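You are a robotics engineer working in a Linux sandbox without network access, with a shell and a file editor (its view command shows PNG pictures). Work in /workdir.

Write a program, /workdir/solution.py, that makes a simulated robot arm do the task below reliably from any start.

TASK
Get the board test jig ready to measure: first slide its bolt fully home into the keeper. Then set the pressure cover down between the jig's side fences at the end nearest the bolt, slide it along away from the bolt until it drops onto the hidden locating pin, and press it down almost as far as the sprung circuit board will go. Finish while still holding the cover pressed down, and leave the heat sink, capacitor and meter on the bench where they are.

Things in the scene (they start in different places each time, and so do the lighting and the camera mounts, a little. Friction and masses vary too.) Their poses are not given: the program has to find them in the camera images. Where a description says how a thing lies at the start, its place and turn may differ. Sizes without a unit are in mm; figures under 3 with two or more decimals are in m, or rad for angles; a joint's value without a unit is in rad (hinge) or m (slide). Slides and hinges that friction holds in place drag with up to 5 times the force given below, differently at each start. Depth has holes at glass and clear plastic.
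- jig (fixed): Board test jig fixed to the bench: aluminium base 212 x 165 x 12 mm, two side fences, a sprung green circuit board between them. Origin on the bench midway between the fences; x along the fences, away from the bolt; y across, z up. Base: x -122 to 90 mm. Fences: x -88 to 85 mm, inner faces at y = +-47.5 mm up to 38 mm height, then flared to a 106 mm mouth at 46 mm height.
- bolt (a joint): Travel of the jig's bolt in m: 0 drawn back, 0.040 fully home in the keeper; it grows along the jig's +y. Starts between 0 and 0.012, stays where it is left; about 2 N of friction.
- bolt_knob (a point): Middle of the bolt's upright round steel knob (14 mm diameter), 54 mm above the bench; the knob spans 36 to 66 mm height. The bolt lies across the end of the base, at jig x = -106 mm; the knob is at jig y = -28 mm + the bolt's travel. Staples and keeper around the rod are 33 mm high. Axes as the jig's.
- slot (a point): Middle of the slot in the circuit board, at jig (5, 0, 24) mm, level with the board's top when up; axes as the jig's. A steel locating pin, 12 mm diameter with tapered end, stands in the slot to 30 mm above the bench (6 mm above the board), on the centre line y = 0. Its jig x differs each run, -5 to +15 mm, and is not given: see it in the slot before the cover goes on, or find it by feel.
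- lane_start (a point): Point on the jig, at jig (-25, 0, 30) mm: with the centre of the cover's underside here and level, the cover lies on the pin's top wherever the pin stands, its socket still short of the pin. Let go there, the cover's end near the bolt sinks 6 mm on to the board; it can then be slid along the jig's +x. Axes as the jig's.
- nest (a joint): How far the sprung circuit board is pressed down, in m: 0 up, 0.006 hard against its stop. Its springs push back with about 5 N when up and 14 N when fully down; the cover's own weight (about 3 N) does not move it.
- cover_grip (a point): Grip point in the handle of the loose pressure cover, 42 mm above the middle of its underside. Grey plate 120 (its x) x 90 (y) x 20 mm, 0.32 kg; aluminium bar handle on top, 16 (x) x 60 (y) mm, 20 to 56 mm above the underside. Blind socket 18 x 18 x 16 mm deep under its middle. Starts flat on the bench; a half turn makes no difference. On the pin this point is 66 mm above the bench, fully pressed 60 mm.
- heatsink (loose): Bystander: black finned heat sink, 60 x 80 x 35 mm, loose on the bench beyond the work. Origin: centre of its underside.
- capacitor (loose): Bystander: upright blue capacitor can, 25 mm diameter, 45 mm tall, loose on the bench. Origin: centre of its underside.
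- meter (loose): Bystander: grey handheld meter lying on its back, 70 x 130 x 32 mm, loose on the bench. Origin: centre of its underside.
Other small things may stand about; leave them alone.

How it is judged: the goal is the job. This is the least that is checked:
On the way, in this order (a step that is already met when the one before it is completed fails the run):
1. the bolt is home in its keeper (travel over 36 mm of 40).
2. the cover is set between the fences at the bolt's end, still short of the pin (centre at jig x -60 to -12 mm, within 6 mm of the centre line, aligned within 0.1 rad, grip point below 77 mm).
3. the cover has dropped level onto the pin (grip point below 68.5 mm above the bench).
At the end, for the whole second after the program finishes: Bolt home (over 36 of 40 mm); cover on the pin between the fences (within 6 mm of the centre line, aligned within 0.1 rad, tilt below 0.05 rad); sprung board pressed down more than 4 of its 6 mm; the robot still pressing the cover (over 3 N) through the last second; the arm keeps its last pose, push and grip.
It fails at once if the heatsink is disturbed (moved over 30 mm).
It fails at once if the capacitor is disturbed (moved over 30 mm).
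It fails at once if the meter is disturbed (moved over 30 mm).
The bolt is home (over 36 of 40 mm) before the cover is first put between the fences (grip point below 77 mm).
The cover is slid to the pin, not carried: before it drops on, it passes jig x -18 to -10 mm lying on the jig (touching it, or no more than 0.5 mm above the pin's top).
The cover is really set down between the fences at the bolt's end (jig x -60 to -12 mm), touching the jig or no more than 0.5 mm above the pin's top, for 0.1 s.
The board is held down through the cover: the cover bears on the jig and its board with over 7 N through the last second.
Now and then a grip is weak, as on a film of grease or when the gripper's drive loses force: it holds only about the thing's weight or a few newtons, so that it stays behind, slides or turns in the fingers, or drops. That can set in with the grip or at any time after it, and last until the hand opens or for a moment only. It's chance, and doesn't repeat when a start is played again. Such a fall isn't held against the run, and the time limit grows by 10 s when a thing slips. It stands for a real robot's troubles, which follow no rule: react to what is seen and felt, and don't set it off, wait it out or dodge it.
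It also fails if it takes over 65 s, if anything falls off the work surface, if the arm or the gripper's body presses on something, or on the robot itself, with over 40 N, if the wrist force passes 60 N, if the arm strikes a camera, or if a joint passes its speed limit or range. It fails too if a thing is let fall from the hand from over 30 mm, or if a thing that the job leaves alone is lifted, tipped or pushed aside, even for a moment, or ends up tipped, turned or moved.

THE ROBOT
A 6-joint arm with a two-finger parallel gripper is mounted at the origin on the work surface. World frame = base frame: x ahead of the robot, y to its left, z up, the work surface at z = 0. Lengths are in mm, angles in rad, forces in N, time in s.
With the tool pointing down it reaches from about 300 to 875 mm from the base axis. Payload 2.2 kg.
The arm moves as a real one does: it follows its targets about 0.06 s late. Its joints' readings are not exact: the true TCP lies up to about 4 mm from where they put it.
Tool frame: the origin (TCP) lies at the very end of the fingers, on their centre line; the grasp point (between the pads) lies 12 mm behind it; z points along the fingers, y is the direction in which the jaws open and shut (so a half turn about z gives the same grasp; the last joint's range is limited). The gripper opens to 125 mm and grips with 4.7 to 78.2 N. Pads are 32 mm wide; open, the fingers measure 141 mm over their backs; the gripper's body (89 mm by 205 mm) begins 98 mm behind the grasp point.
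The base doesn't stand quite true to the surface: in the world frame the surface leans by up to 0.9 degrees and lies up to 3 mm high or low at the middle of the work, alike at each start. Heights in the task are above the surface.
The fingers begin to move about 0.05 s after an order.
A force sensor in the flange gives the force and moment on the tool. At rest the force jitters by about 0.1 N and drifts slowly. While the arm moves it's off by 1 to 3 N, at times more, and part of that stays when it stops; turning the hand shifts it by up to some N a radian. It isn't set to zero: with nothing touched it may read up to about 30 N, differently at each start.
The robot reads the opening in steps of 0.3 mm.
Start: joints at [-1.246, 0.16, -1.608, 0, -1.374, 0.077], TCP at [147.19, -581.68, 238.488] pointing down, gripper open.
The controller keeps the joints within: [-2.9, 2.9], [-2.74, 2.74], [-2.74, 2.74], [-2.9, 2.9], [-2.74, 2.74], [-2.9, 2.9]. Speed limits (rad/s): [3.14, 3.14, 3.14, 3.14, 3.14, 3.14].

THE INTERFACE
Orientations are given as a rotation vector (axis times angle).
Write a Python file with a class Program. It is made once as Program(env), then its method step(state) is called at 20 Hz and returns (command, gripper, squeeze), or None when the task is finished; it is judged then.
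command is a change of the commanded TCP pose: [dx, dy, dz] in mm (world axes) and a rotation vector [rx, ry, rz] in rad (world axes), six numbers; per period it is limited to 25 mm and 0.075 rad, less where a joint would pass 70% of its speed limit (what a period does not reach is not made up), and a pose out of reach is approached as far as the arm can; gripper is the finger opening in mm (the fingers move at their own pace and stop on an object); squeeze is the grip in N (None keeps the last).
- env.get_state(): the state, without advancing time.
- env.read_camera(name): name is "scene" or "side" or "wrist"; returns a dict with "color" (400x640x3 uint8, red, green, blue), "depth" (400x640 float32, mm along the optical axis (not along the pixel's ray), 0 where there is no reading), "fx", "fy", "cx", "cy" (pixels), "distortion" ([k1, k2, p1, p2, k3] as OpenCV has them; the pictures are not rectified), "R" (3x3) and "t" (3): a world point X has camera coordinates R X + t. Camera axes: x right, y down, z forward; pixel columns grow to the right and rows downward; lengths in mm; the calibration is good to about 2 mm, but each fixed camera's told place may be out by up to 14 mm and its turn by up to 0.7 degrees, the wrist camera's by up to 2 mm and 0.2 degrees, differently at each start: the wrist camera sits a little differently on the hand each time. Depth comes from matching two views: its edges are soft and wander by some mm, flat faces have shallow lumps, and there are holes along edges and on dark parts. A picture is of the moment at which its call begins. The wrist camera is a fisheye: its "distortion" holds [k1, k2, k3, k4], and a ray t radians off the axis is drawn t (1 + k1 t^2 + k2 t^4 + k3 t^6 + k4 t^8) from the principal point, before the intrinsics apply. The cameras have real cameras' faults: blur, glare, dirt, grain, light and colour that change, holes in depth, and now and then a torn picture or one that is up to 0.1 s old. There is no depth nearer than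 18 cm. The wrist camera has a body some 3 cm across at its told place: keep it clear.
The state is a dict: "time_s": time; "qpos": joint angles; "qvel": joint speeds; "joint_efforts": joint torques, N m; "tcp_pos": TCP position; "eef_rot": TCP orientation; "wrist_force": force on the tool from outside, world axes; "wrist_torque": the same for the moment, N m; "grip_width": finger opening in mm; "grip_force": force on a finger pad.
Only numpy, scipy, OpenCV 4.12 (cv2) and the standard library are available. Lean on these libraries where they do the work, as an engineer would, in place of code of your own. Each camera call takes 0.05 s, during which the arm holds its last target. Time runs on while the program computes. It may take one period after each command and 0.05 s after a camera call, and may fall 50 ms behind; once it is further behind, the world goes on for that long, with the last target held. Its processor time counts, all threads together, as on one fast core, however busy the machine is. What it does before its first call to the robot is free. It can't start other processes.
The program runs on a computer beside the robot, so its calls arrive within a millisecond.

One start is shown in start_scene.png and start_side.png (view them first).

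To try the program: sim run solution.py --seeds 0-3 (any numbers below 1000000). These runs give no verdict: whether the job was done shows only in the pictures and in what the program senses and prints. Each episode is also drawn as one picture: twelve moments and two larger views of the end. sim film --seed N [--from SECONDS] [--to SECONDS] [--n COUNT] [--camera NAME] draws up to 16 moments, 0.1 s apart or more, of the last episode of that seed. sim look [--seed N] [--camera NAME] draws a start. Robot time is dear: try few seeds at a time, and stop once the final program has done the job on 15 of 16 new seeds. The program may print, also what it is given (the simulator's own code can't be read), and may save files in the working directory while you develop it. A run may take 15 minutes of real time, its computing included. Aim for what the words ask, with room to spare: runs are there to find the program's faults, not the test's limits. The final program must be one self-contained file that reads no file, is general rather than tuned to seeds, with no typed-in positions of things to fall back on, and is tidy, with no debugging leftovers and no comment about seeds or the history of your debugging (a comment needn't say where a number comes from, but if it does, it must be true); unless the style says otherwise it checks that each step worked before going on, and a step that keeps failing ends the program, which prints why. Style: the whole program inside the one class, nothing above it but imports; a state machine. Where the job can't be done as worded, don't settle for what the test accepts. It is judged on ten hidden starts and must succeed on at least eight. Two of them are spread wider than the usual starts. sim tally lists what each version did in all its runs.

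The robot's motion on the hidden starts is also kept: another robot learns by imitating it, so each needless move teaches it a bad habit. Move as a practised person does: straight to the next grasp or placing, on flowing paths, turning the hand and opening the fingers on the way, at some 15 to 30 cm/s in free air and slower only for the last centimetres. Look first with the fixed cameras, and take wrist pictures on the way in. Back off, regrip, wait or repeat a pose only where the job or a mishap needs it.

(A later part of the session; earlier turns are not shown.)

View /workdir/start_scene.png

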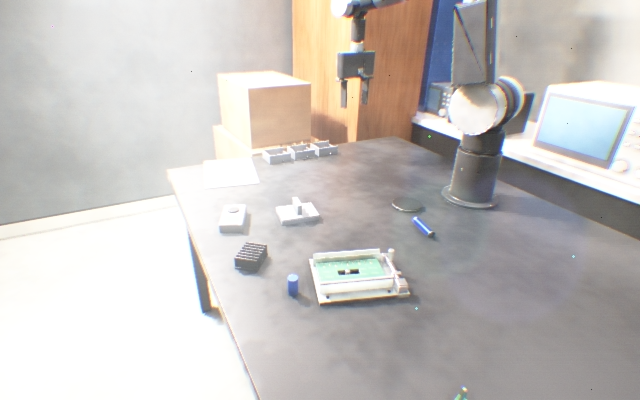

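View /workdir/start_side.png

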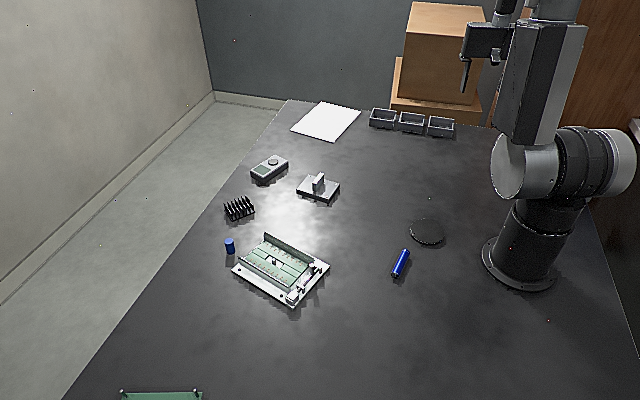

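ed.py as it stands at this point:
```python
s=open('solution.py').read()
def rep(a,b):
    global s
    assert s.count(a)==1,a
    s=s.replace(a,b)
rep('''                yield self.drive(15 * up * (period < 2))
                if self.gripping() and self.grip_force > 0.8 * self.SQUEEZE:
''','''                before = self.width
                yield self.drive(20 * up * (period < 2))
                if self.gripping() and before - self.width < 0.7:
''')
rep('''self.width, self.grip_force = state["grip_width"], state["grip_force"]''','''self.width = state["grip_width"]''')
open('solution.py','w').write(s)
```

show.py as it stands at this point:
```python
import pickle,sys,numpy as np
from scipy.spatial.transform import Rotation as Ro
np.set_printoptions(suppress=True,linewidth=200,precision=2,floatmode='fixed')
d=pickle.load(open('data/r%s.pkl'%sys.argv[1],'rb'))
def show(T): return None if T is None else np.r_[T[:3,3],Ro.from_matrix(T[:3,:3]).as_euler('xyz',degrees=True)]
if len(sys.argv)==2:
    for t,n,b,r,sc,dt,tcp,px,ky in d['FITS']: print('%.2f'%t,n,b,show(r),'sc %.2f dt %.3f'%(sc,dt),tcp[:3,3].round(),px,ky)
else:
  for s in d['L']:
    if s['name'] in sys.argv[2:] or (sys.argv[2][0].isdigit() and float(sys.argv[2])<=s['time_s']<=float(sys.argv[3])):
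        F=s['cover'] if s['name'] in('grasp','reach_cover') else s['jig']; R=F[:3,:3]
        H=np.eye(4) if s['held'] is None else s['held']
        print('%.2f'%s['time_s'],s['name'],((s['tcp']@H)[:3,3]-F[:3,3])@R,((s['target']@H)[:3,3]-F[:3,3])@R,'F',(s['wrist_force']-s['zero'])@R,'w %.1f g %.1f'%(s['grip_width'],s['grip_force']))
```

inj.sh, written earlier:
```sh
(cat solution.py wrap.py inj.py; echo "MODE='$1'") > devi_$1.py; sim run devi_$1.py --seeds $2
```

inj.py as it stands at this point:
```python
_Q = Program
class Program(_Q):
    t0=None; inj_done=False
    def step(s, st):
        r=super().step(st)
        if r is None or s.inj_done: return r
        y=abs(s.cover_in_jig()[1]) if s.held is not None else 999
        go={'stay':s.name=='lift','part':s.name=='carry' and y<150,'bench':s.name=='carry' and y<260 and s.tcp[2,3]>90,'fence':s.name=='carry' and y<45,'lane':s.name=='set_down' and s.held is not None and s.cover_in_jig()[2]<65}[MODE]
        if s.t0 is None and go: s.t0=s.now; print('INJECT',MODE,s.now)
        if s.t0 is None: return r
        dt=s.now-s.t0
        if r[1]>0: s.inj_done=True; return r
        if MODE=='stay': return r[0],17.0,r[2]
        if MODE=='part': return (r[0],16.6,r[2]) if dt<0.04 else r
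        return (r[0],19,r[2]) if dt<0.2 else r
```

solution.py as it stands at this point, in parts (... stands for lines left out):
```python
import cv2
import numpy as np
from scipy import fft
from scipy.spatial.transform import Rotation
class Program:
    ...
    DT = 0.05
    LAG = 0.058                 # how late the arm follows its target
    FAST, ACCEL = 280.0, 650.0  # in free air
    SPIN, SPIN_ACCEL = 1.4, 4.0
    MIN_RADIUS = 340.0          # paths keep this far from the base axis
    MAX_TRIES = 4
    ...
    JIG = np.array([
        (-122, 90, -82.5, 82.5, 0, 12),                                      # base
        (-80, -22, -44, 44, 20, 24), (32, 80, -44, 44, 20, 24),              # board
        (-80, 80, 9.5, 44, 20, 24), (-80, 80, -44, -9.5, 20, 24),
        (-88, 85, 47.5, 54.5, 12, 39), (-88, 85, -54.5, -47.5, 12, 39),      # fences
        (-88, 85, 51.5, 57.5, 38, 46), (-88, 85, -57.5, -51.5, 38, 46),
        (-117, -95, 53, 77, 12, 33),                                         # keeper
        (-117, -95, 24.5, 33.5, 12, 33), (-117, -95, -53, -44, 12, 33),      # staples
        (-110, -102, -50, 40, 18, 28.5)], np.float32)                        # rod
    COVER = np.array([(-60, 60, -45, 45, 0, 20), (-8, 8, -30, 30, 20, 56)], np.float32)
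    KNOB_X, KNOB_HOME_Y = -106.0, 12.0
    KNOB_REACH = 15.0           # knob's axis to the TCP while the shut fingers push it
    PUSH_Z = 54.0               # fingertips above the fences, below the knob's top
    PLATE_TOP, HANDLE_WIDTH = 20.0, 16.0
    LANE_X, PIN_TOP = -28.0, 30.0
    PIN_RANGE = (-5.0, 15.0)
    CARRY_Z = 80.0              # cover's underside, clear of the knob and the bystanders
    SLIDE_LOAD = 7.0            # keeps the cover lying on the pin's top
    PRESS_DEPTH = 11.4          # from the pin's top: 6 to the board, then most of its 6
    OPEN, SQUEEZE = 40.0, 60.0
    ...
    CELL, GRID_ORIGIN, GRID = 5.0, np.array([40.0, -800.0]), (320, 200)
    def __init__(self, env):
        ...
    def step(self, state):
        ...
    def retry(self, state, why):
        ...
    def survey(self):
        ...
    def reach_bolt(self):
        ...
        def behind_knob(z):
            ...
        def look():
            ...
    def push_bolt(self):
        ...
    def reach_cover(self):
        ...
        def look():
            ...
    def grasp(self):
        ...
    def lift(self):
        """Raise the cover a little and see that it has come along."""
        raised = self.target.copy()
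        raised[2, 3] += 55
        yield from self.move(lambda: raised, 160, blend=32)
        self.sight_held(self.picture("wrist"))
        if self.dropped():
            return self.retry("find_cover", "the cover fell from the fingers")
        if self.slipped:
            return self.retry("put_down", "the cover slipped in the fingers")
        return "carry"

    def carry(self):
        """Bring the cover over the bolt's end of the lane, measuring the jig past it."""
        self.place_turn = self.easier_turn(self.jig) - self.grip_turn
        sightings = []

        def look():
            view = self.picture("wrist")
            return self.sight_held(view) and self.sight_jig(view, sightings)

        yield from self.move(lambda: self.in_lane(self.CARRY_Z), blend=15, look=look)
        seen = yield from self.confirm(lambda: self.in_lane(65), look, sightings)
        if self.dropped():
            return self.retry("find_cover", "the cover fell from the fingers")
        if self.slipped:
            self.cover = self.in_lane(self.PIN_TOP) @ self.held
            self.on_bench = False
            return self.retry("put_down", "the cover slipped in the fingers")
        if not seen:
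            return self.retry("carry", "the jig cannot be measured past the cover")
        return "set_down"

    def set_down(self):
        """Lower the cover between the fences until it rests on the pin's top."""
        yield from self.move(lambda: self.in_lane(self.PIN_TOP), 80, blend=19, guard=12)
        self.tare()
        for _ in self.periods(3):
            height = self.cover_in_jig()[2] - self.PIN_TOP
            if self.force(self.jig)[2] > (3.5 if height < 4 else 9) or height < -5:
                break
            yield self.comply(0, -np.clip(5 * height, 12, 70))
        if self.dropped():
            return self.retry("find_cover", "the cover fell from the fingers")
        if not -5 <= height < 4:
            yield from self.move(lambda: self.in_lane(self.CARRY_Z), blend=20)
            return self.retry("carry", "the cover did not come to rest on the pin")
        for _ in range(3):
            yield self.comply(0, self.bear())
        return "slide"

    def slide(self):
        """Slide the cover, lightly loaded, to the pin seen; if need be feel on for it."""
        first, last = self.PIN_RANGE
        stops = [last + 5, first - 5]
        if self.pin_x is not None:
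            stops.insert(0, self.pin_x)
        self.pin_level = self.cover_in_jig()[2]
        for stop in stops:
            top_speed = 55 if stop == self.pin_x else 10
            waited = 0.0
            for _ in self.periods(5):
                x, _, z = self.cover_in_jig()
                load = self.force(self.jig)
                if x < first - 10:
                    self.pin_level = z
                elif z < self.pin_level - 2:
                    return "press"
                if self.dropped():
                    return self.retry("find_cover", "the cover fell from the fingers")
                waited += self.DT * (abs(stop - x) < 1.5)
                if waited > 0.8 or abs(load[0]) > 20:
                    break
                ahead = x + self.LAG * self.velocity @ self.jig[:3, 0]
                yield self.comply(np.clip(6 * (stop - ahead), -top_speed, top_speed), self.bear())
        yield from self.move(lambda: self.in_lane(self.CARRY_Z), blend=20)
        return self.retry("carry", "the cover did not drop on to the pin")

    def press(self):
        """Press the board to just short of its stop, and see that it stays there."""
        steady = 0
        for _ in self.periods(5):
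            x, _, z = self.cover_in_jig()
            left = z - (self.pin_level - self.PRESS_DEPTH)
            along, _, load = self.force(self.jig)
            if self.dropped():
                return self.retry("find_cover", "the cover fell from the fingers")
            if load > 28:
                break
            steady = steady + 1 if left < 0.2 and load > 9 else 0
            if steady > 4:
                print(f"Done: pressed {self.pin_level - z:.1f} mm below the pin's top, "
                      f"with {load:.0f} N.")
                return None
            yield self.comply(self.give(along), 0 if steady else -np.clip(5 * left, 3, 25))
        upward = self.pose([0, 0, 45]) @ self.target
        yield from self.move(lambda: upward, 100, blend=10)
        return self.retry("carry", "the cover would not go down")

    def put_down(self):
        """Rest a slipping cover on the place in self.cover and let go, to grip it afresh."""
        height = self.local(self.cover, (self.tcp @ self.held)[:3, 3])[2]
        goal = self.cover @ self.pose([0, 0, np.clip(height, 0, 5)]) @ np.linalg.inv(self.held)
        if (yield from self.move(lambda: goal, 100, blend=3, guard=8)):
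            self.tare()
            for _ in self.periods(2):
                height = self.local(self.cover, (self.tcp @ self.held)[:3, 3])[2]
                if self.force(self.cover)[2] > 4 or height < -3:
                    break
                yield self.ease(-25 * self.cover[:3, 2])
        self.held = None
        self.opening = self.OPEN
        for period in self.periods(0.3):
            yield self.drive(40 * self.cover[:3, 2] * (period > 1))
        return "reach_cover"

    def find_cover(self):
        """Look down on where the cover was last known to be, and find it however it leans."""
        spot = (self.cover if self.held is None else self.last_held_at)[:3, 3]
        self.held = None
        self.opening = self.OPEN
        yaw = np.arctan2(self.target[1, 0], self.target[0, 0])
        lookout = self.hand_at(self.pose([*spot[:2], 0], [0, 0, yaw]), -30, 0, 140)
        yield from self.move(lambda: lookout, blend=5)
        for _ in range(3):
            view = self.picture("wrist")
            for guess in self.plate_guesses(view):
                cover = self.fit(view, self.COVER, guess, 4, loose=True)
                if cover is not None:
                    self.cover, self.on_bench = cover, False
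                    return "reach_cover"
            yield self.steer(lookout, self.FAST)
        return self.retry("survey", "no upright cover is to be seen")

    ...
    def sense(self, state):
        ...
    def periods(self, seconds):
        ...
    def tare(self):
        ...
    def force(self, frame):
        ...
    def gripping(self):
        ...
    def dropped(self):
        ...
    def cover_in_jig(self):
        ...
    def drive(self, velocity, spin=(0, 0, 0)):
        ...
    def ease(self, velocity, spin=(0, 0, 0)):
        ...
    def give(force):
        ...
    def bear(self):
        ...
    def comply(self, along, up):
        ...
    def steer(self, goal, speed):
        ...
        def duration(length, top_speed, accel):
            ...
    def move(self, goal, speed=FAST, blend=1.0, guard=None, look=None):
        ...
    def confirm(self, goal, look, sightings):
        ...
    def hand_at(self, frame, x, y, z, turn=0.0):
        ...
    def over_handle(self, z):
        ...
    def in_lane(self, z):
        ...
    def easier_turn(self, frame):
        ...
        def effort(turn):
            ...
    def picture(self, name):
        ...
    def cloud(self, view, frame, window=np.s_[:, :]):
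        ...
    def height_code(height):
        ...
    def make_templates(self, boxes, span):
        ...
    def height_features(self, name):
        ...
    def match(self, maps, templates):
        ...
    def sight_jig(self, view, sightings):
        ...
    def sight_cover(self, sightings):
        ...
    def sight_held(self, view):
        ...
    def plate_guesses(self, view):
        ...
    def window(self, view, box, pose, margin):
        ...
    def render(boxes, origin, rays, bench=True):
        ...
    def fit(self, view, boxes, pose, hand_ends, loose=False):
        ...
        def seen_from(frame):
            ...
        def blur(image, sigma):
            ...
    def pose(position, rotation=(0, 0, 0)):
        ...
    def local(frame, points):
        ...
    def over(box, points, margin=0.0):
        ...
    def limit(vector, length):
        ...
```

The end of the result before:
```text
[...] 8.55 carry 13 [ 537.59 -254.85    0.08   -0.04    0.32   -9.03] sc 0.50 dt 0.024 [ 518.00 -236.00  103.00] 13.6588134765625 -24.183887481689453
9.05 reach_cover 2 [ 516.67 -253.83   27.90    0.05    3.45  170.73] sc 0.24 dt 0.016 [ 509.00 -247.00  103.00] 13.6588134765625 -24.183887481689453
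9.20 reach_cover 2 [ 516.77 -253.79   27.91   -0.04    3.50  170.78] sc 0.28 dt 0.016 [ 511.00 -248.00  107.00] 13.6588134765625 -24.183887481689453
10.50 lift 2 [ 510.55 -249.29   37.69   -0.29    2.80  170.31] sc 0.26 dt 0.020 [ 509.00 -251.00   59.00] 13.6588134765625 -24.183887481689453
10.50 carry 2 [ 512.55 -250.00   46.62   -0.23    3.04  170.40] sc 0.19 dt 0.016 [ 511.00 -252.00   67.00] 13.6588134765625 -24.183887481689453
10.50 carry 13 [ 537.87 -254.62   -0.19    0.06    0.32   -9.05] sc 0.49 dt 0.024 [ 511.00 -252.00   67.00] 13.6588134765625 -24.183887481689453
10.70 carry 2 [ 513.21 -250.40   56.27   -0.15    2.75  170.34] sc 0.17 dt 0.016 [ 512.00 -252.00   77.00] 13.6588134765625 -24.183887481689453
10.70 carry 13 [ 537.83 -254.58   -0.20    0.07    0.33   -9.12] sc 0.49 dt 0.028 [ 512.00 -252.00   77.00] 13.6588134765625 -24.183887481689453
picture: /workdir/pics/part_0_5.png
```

```bash
cd /workdir; cat > ed.py <<'E'
s=open('solution.py').read()
def between(a,b,new):
    global s
    i=s.index(a); j=s.index(b,i); s=s[:i]+new+s[j:]
def rep(a,b):
    global s
    assert s.count(a)==1,a
    s=s.replace(a,b)
between("    def put_down(","    def find_cover(",'''    def put_down(self):
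        """Rest a slipping cover on the place in self.cover and let go, to grip it afresh."""
        def offset():
            return self.local(self.cover, (self.tcp @ self.held)[:3, 3])

        if offset()[2] > 3 or np.hypot(*offset()[:2]) > 12:
            if not self.on_bench:
                above = self.cover @ self.pose([0, 0, 30]) @ np.linalg.inv(self.held)
                yield from self.move(lambda: above, 60, blend=2, guard=8)
            self.tare()
            for _ in self.periods(3):
                if self.force(self.cover)[2] > 6 or offset()[2] < -3 or self.dropped():
                    break
                yield self.ease(-35 * self.cover[:3, 2])
        dropped = self.dropped()
        self.opening = self.OPEN
        if dropped:
            return "find_cover"
        self.held = None
        for _ in self.periods(0.25):
            yield self.ease(25 * self.cover[:3, 2])
        return "reach_cover"

''')
rep('''        dropped = self.dropped()
        self.opening = self.OPEN
        if dropped:
            return "find_cover"
        self.held = None
''','''        if self.dropped():
            return "find_cover"
        self.held = None
        self.opening = self.OPEN
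''')
rep("self.in_lane(self.PIN_TOP), 80, blend=19","self.in_lane(self.PIN_TOP), 80, blend=21")
rep("-np.clip(5 * height, 12, 70)","-np.clip(5 * height, 12, 60)")
rep('''        self.pin_level = self.cover_in_jig()[2]
        for stop''','''        lowest_level = self.PIN_TOP - 1     # any lower, the cover is tilting in a weak grip
        self.pin_level = max(self.cover_in_jig()[2], lowest_level)
        for stop''')
rep("self.pin_level = z\n","self.pin_level = max(z, lowest_level)\n")
between("        steady = 0\n","        upward =",'''        steady, bottomed = 0, False
        for _ in self.periods(5):
            depth = self.pin_level - self.cover_in_jig()[2]
            left = self.PRESS_DEPTH - depth
            along, _, load = self.force(self.jig)
            if self.dropped():
                return self.retry("find_cover", "the cover fell from the fingers")
            if load > 25 and left > 2.5:
                break
            bottomed = bottomed or (load > 19 and left < 2.5)
            if bottomed and load > 15:
                steady, up = 0, 5
            elif (bottomed or left < 0.2) and load > 9:
                steady, up = steady + 1, 0
            else:
                steady, up = 0, -np.clip(5 * left, 3, 25)
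            if steady > 4:
                print(f"Done: pressed {depth:.1f} mm below the pin's top, with {load:.0f} N.")
                return None
            yield self.comply(self.give(along), up)
''')
open('solution.py','w').write(s)
s=open('inj.py').read()
s=s.replace("y<45,","y<100,'weak':s.name=='lift','weaklane':s.name=='set_down',").replace("        if MODE=='stay'","        if MODE.startswith('weak'): return r[0],r[1],4.7\n        if MODE=='stay'").replace("return r[0],17.0,r[2]","return r[0],(17.0 if s.tcp[2,3]<62 else 0),r[2]")
open('inj.py','w').write(s)
E
python3 ed.py; sh inj.sh stay 1-1 ; sh inj.sh weak 10-10; sh inj.sh weaklane 3-3; sh inj.sh fence 7-8
```

```text
seed 1: ran (15.05 s)
  peaks (forces smoothed over 0.04 s; joint_speed as a share of its limit): {'wrist_N': 13.9, 'joint_speed': 0.26}
  printed:
    INJECT stay 7.2
    7.5 s, lift: the cover slipped in the fingers; next: put_down.
    Done: pressed 11.3 mm below the pin's top, with 14 N.
    595_-75  survey@0.0 reach_bolt@0.1 push_bolt@2.9 reach_cover@4.0 grasp@5.9 lift@7.2 put_down@7.5 reach_cover@7.7 grasp@7.8 lift@8.8 carry@9.1 set_down@10.9 slide@12.2 press@12.7 None@13.8
    end [-5.1  0.4 18.5] pin -4.886821746826172 29.824986188119933 F [-3.3  1.1 13.7]
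seed 1 drawn, picture: /workdir/pics/film_40_1.png
1 run
seed 10: ran (14.85 s)
  peaks (forces smoothed over 0.04 s; joint_speed as a share of its limit): {'wrist_N': 17.89, 'joint_speed': 0.3}
  printed:
    INJECT weak 8.2
    Done: pressed 11.4 mm below the pin's top, with 14 N.
    535_240  survey@0.0 reach_bolt@0.1 push_bolt@3.9 reach_cover@5.1 grasp@6.8 lift@8.2 carry@8.4 set_down@10.2 slide@11.5 press@12.4 None@13.6
    end [14.8  1.1 17.6] pin 13.42740249633789 29.0 F [-3.2 -0.7 14.4]
seed 10 drawn, picture: /workdir/pics/film_41_10.png
1 run
seed 3: ran (12.8 s)
  peaks (forces smoothed over 0.04 s; joint_speed as a share of its limit): {'wrist_N': 13.27, 'joint_speed': 0.5}
  printed:
    INJECT weaklane 8.6
    Done: pressed 11.5 mm below the pin's top, with 13 N.
    615_-120  survey@0.0 reach_bolt@0.1 push_bolt@2.9 reach_cover@4.0 grasp@5.5 lift@6.8 carry@7.0 set_down@8.6 slide@9.8 press@10.4 None@11.5
    end [-3.6 -1.2 18.7] pin -3.467885971069336 30.111397535333488 F [-3.4  0.3 13.4]
seed 3 drawn, picture: /workdir/pics/film_42_3.png
1 run
seed 7: ran (16.9 s)
  peaks (forces smoothed over 0.04 s; joint_speed as a share of its limit): {'wrist_N': 18.61, 'joint_speed': 0.48}
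  printed:
    INJECT fence 9.0
    9.3 s, carry: the cover slipped in the fingers; next: put_down.
    Done: pressed 11.3 mm below the pin's top, with 13 N.
    500_-245  survey@0.0 reach_bolt@0.1 push_bolt@2.3 reach_cover@3.5 grasp@5.6 lift@7.0 carry@7.3 put_down@9.3 find_cover@9.4 reach_cover@10.0 grasp@10.4 lift@11.8 carry@12.1 set_down@12.5 slide@13.7 press@14.5 None@15.6
    end [ 4.7 -0.4 19.3] pin 2.8558483123779297 30.608382217279935 F [-2.3 -0.7 12.9]
seed 8: ran (19.7 s)
  peaks (forces smoothed over 0.04 s; joint_speed as a share of its limit): {'wrist_N': 17.1, 'joint_speed': 0.32}
  printed:
    INJECT fence 10.55
    10.9 s, carry: the cover fell from the fingers; next: find_cover.
    12.8 s, lift: the cover slipped in the fingers; next: put_down.
    Done: pressed 11.3 mm below the pin's top, with 13 N.
    620_295  survey@0.0 reach_bolt@0.1 push_bolt@4.2 reach_cover@5.4 grasp@7.3 lift@8.6 carry@8.8 find_cover@10.9 reach_cover@11.1 grasp@11.3 lift@12.6 put_down@12.8 reach_cover@13.1 grasp@13.3 lift@14.7 carry@14.9 set_down@15.3 slide@16.6 press@17.2 None@18.4
    end [ 3.3  0.5 18.5] pin 4.0544891357421875 29.864132134625745 F [-2.8  1.2 12.8]
seed 7 drawn, picture: /workdir/pics/film_44_7.png
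seed 8 drawn, picture: /workdir/pics/film_44_8.png
2 run
```

```bash
cd /workdir; python3 show.py 620_295 | tail -n +6; python3 show.py 620_295 10.5 13.4;  python3 show.py 500_-245 | tail -n +6; python3 show.py 535_240 slide press; sim film --seed 8 --from 10.5 --to 16 --n 16 --camera side
```

View /workdir/pics/film_44_8.png

```text
10.70 carry 2 [596.53 239.76  54.48   2.77   0.90  12.01] sc 0.22 dt 0.016 [597.00 237.00 105.00] 4.0544891357421875 -27.022945404052734
10.70 carry 13 [622.84 305.29   3.98   0.37  -0.14  10.52] sc 0.29 dt 0.016 [597.00 237.00 105.00] 4.0544891357421875 -27.022945404052734
11.10 find_cover 2 [599.43 253.95  47.24 -23.36  -1.59   7.62] sc 0.32 dt 0.012 [592.00 294.00 131.00] 4.0544891357421875 -27.022945404052734
11.10 reach_cover 2 [599.46 253.97  47.22 -23.31  -1.66   7.71] sc 0.33 dt 0.016 [593.00 296.00 136.00] 4.0544891357421875 -27.022945404052734
11.30 reach_cover 2 [599.35 253.84  47.22 -23.39  -1.58   7.65] sc 0.31 dt 0.016 [590.00 294.00 135.00] 4.0544891357421875 -27.022945404052734
12.80 lift 2 [597.38 254.84  47.94 -24.21  -1.12   7.71] sc 0.23 dt 0.016 [595.00 259.00  78.00] 4.0544891357421875 -27.022945404052734
13.05 reach_cover 2 [603.55 255.43  47.57 -23.18  -1.83   7.68] sc 0.20 dt 0.012 [598.00 262.00 104.00] 4.0544891357421875 -27.022945404052734
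13.30 reach_cover 2 [603.56 255.21  47.58 -23.11  -1.80   7.94] sc 0.27 dt 0.008 [594.00 271.00 117.00] 4.0544891357421875 -27.022945404052734
14.95 lift 2 [600.77 252.37  57.43 -23.19  -1.20   7.78] sc 0.18 dt 0.016 [598.00 259.00  77.00] 4.0544891357421875 -27.022945404052734
14.95 carry 2 [602.37 253.36  66.56 -23.12  -1.40   7.82] sc 0.18 dt 0.016 [600.00 260.00  86.00] 4.0544891357421875 -27.022945404052734
14.95 carry 13 [623.47 306.50   5.02   0.70  -0.47  11.01] sc 0.58 dt 0.016 [600.00 260.00  86.00] 4.0544891357421875 -27.022945404052734
15.35 carry 2 [600.77 281.28  88.03 -14.57  -1.16   9.42] sc 0.18 dt 0.012 [599.00 285.00 108.00] 4.0544891357421875 -27.022945404052734
15.35 carry 13 [623.30 306.19   4.64   0.52  -0.30  11.14] sc 0.73 dt 0.016 [599.00 285.00 108.00] 4.0544891357421875 -27.022945404052734
10.50 carry [ -43.48 -112.31   80.66] [-39.31 -82.78  80.53] F [-1.80  1.02  0.34] w 15.8 g 65.3
10.55 carry [-41.57 -98.44  80.54] [-37.51 -69.60  80.44] F [-1.24  0.80  0.50] w 15.8 g 65.3
10.60 carry [-39.66 -84.58  80.42] [-35.86 -57.52  80.36] F [0.00 1.10 1.46] w 15.8 g 65.3
10.65 carry [-37.61 -70.99  80.62] [-34.35 -46.52  80.30] F [-1.00  1.43  3.99] w 17.9 g 0.0
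10.70 carry [-37.72 -59.29  50.98] [-34.66 -37.57  51.85] F [-2.70  0.16  4.86] w 18.7 g 0.0
10.80 carry [-36.15 -42.01  50.23] [-33.02 -28.70  55.01] F [-2.98  4.02  1.94] w 19.0 g 1.8
10.85 carry [-35.32 -42.74  50.85] [-31.65 -21.42  59.77] F [-1.51 -6.10  2.84] w 19.0 g 0.0
10.90 carry [-34.24 -35.44  52.77] [-30.53 -15.14  66.12] F [-0.34 -2.99  1.04] w 13.0 g 0.0
10.95 find_cover [-33.83 -23.83 107.83] [-31.12  -9.98 123.19] F [-0.57  4.71  0.00] w 4.9 g 0.0
11.00 find_cover [-32.77 -15.56 114.29] [-31.79  -5.79 128.33] F [0.49 2.84 1.47] w 1.7 g 0.0
11.05 find_cover [-31.72  -9.56 121.12] [-32.56  -3.22 131.87] F [1.37 1.61 1.42] w 7.8 g 0.0
11.10 reach_cover [ 1.61  3.83 98.03] [ -0.40   3.62 100.46] F [-0.09  2.72  3.03] w 18.7 g 0.0
11.25 reach_cover [ 1.40  3.14 98.40] [ -0.42   2.78 100.56] F [1.78 0.79 2.17] w 38.9 g 0.0
11.30 grasp [-1.64  2.34 97.09] [-0.50  1.01 98.33] F [-1.32 -0.55 -1.22] w 39.7 g 0.0
11.40 grasp [ 0.06  1.81 98.71] [-0.30 -1.54 94.00] F [0.60 1.56 0.68] w 40.0 g 0.0
11.45 grasp [ 0.90 -1.27 97.53] [ 0.05 -4.67 87.72] F [-0.42 -1.75  0.88] w 40.0 g 0.0
11.50 grasp [ 2.25 -4.55 94.26] [ 0.35 -6.48 80.31] F [ 1.40 -2.40  1.27] w 40.0 g 0.0
11.55 grasp [ 2.59 -7.04 88.89] [ 0.52 -7.15 71.91] F [ 0.35 -1.53  1.70] w 40.0 g 0.0
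11.60 grasp [ 2.90 -9.33 81.66] [ 0.63 -7.36 63.72] F [ 1.12 -2.82  2.42] w 40.0 g 0.0
11.65 grasp [ 2.75 -9.23 73.31] [ 0.65 -7.06 55.73] F [ 1.43 -2.35  0.98] w 40.0 g 0.0
11.70 grasp [ 1.31 -6.61 64.33] [ 0.55 -6.16 47.89] F [-0.13 -0.39  1.43] w 40.0 g 0.0
11.75 grasp [-0.35 -4.53 55.05] [ 0.37 -4.67 40.56] F [-0.19  0.43  1.31] w 40.0 g 0.0
11.80 grasp [-0.97 -3.35 46.37] [ 0.19 -3.04 34.54] F [-0.12 -1.47  1.15] w 40.0 g 0.0
11.85 grasp [-1.35 -1.54 38.48] [ 0.05 -1.66 30.05] F [ 0.39 -0.25  1.16] w 40.0 g 0.0
11.90 grasp [-2.50  0.11 31.57] [-0.07 -0.73 27.10] F [-0.30  0.46  0.52] w 40.0 g 0.0
11.95 grasp [-3.58  0.50 26.43] [-0.07 -0.71 25.81] F [-0.43  0.29 -1.25] w 40.0 g 0.0
12.00 grasp [-2.55  0.41 24.09] [-0.07 -0.71 24.56] F [ 0.10  0.34 -0.64] w 40.0 g 0.0
12.05 grasp [-1.11  0.34 24.03] [-0.07 -0.71 23.31] F [ 0.38 -0.45 -1.03] w 40.0 g 0.0
12.10 grasp [ 0.49  0.55 25.17] [-0.07 -0.71 22.06] F [ 0.04 -0.15  1.29] w 40.0 g 0.0
12.15 grasp [ 1.70  0.95 25.37] [-0.07 -0.71 20.81] F [0.23 0.01 1.60] w 40.0 g 0.0
12.20 grasp [ 1.54  0.60 24.11] [-0.07 -0.71 19.56] F [ 0.12 -0.13  1.00] w 40.0 g 0.0
12.25 grasp [ 0.87  0.16 22.47] [-0.07 -0.71 18.31] F [ 0.06 -0.90  0.34] w 40.0 g 0.0
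12.30 grasp [ 0.73  0.06 21.63] [-0.07 -0.71 19.31] F [-1.76 -0.12  6.76] w 40.0 g 3.2
12.35 grasp [ 0.96  0.10 21.51] [-0.07 -0.71 20.31] F [-1.82 -0.21 10.37] w 40.0 g 4.9
12.40 grasp [ 2.56  0.09 21.59] [-0.07 -0.71 20.31] F [ 3.58 -0.15  6.20] w 34.0 g 3.0
12.45 grasp [ 2.21 -0.34 21.60] [-0.07 -0.71 20.31] F [ 2.13 -0.84  8.11] w 23.0 g 5.9
12.50 grasp [ 1.24 -0.39 21.58] [-0.07 -0.71 20.31] F [ 0.73 -1.87  6.67] w 15.8 g 65.4
12.55 lift [-31.06 -46.08  43.66] [-32.43 -46.84  44.31] F [-2.65  1.15  1.02] w 15.8 g 65.6
12.60 lift [-30.85 -46.13  43.71] [-32.39 -46.81  47.64] F [-2.25  0.48 -0.29] w 15.8 g 17.8
12.65 lift [-30.92 -46.06  43.76] [-32.36 -46.77  52.51] F [ 0.80 -1.04 -4.70] w 16.1 g 5.9
12.70 lift [-32.45 -47.14  44.78] [-32.39 -46.76  58.88] F [ 0.60 -2.34 -8.60] w 16.1 g 5.2
12.75 lift [-34.78 -48.43  48.14] [-32.48 -46.77  66.69] F [-1.20 -3.24 -9.21] w 16.1 g 5.5
12.80 put_down [-35.39 -39.76  74.28] [-32.55 -37.81  92.93] F [-1.32 -3.07 -8.48] w 15.8 g 5.6
12.90 put_down [-31.16 -37.88  89.80] [-32.54 -37.28  97.67] F [ 1.40 -2.34 -4.42] w 15.8 g 5.6
12.95 put_down [-30.81 -37.61  93.10] [-32.54 -36.76 100.79] F [ 0.61 -1.66 -7.40] w 21.9 g 0.0
13.00 put_down [-33.03 -38.38  96.73] [-32.55 -36.26 102.29] F [-2.26 -3.63 -7.92] w 32.3 g 0.0
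13.05 reach_cover [ -3.07 -16.03  55.14] [ -3.06 -14.71  60.77] F [-0.67 -0.59 -0.03] w 37.4 g 0.0
13.15 reach_cover [ -2.00 -15.43  58.52] [ -2.61 -13.13  66.72] F [0.46 0.78 0.55] w 39.7 g 0.0
13.20 reach_cover [ -3.94 -15.59  58.59] [ -2.09 -10.75  74.59] F [-0.71  0.24 -3.07] w 39.7 g 0.0
13.25 reach_cover [ -5.68 -14.58  62.08] [-1.53 -7.35 82.81] F [-1.57 -0.27 -3.73] w 40.0 g 0.0
13.30 grasp [ -4.88 -11.48  70.50] [-0.78 -4.43 89.01] F [-0.10  0.25  0.73] w 40.0 g 0.0
13.40 grasp [ 1.95 -3.35 89.19] [ 0.20 -2.43 93.60] F [1.61 2.80 5.74] w 40.0 g 0.0
9.10 carry 2 [ 494.47 -189.65   72.85   -0.47    0.80   -9.50] sc 0.20 dt 0.016 [ 494.00 -190.00  102.00] 2.8558483123779297 -26.133716583251953
9.10 carry 13 [ 505.14 -252.85    2.35    0.11    0.16  -11.37] sc 0.58 dt 0.028 [ 494.00 -190.00  102.00] 2.8558483123779297 -26.133716583251953
10.00 find_cover 2 [ 488.96 -202.13   46.17  -26.02    0.06  169.31] sc 0.26 dt 0.012 [ 489.00 -203.00  138.00] 2.8558483123779297 -26.133716583251953
10.00 reach_cover 2 [ 488.99 -202.03   46.25  -25.88    0.15  169.36] sc 0.23 dt 0.012 [ 489.00 -199.00  138.00] 2.8558483123779297 -26.133716583251953
10.45 reach_cover 2 [ 488.00 -202.29   45.49  -25.83   -0.18  168.76] sc 0.33 dt 0.012 [ 486.00 -211.00  136.00] 2.8558483123779297 -26.133716583251953
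12.05 lift 2 [ 485.83 -198.78   56.29  -26.29   -0.53  169.04] sc 0.16 dt 0.020 [ 484.00 -207.00   73.00] 2.8558483123779297 -26.133716583251953
12.05 carry 2 [ 487.16 -200.01   65.02  -26.17   -0.34  169.08] sc 0.18 dt 0.016 [ 485.00 -208.00   82.00] 2.8558483123779297 -26.133716583251953
12.05 carry 13 [ 503.14 -254.04    0.73   -0.14    0.58  -10.86] sc 0.72 dt 0.028 [ 485.00 -208.00   82.00] 2.8558483123779297 -26.133716583251953
12.50 carry 2 [ 481.28 -232.41   84.10  -14.20   -0.42  168.75] sc 0.17 dt 0.016 [ 480.00 -236.00  103.00] 2.8558483123779297 -26.133716583251953
12.50 carry 13 [ 503.81 -253.59    1.27   -0.01    0.43  -11.51] sc 0.55 dt 0.020 [ 480.00 -236.00  103.00] 2.8558483123779297 -26.133716583251953
11.50 slide [-27.30   0.67  29.09] [-26.34  -0.00  28.63] F [-1.74 -0.71  8.01] w 16.1 g 8.3
11.55 slide [-27.36   0.63  28.91] [-23.59  -0.00  28.68] F [-1.79  0.04  8.38] w 16.1 g 8.7
11.60 slide [-27.42   0.69  28.51] [-20.84  -0.00  28.83] F [-3.53 -0.48 11.18] w 16.4 g 9.8
11.65 slide [-26.05   0.92  28.31] [-18.09  -0.00  29.11] F [-6.11 -0.73 14.97] w 16.7 g 12.1
11.70 slide [-22.13   1.60  28.50] [-15.34  -0.00  29.28] F [-2.22 -0.02 11.80] w 16.7 g 8.2
11.75 slide [-19.20   1.73  28.57] [-12.59  -0.00  29.45] F [-3.30  0.08 11.91] w 16.7 g 7.5
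11.80 slide [-16.65   1.81  28.77] [-9.84 -0.00 29.63] F [-3.65  0.40 12.25] w 16.4 g 7.3
11.85 slide [-13.88   1.73  28.86] [-7.09 -0.00 29.81] F [-3.42 -0.31 12.14] w 16.4 g 6.4
11.90 slide [-11.13   1.67  28.97] [-4.34 -0.00 29.98] F [-3.40 -0.07 11.77] w 16.4 g 5.8
11.95 slide [-8.47  1.60 29.09] [-1.59 -0.00 30.15] F [-2.99  0.09 11.87] w 16.4 g 5.3
12.00 slide [-5.78  1.57 29.20] [ 1.16 -0.00 30.31] F [-2.76 -0.16 11.54] w 16.4 g 4.8
12.05 slide [-3.09  1.48 29.27] [ 3.91 -0.00 30.44] F [-2.83  0.34 10.86] w 16.4 g 4.7
12.10 slide [-0.36  1.47 29.41] [ 6.66 -0.00 30.59] F [-2.66 -0.03 11.14] w 16.1 g 4.8
12.15 slide [ 2.43  1.41 29.39] [ 9.00 -0.00 30.71] F [-1.81  0.21 10.59] w 16.1 g 4.7
12.20 slide [ 5.16  1.40 29.35] [10.66 -0.00 30.81] F [-1.56 -0.33  9.86] w 16.1 g 4.7
12.25 slide [ 7.81  1.34 29.24] [11.77 -0.00 30.79] F [-1.18 -0.11  6.74] w 16.1 g 4.7
12.30 slide [ 9.59  1.07 28.20] [12.54 -0.00 30.23] F [ 1.88  0.88 -0.49] w 15.8 g 4.7
12.35 slide [10.00 -0.05 27.25] [13.30 -0.00 29.69] F [ 1.27 -0.20 -0.23] w 16.1 g 4.7
12.40 slide [10.50 -0.43 27.04] [13.91 -0.00 29.22] F [-0.15 -0.42  0.74] w 15.8 g 4.7
12.45 press [11.24 -0.41 26.73] [13.91 -0.00 27.97] F [-0.13  0.10  0.37] w 15.8 g 4.7
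12.50 press [12.03 -0.43 26.58] [13.91 -0.00 26.72] F [-0.15  0.11  0.58] w 15.8 g 4.7
12.55 press [12.52 -0.57 26.23] [13.91 -0.00 25.47] F [ 0.10 -0.12  0.76] w 15.8 g 4.7
12.60 press [12.52 -0.45 25.26] [13.91 -0.00 24.22] F [-0.29  0.44  0.47] w 15.8 g 4.7
12.65 press [12.71 -0.33 24.08] [13.91 -0.00 22.97] F [-0.22  0.14 -0.40] w 15.8 g 4.7
12.70 press [13.12 -0.13 23.72] [13.91 -0.00 21.72] F [-1.81 -0.84  5.59] w 15.8 g 4.7
12.75 press [14.13  0.53 23.47] [13.91 -0.00 20.47] F [-0.87 -0.51  7.20] w 16.1 g 4.7
12.80 press [14.62  0.83 22.50] [13.91 -0.00 19.24] F [-0.92 -0.26  7.64] w 16.1 g 4.7
12.85 press [14.59  0.84 21.45] [13.91 -0.00 18.28] F [-1.97 -1.21  9.42] w 16.1 g 4.7
12.90 press [14.82  0.97 20.39] [13.91 -0.00 17.59] F [-1.97 -0.58 10.78] w 16.1 g 4.7
12.95 press [14.84  0.98 19.44] [13.91 -0.00 17.12] F [-2.13 -0.51 12.18] w 16.1 g 4.7
13.00 press [14.86  0.98 18.85] [13.91 -0.00 16.81] F [-2.64 -0.97 12.59] w 16.1 g 4.7
13.05 press [14.86  1.03 18.46] [13.91 -0.00 16.60] F [-3.04 -0.75 12.87] w 16.1 g 5.1
13.10 press [14.86  1.06 18.24] [13.90 -0.00 16.44] F [-3.07 -0.95 13.12] w 16.1 g 6.3
13.15 press [14.84  1.05 18.09] [13.87 -0.00 16.29] F [-3.30 -0.67 13.44] w 16.1 g 6.3
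13.20 press [14.86  1.05 18.01] [13.84 -0.00 16.14] F [-3.28 -1.03 13.71] w 16.1 g 6.3
13.25 press [14.89  1.06 17.96] [13.82 -0.00 15.99] F [-3.23 -0.79 13.73] w 16.1 g 6.3
13.30 press [14.80  1.09 17.80] [13.79 -0.00 15.84] F [-3.29 -0.94 14.02] w 16.1 g 6.4
13.35 press [14.81  1.03 17.67] [13.73 -0.00 15.84] F [-3.60 -0.79 13.93] w 16.1 g 6.4
13.40 press [14.86  1.08 17.62] [13.70 -0.00 15.84] F [-3.25 -0.85 14.10] w 16.1 g 6.5
13.45 press [14.85  1.03 17.54] [13.67 -0.00 15.84] F [-3.33 -0.88 13.88] w 16.1 g 6.5
13.50 press [14.82  1.07 17.57] [13.64 -0.00 15.84] F [-3.27 -0.88 14.15] w 16.1 g 6.5
picture: /workdir/pics/part_1_8.png
```

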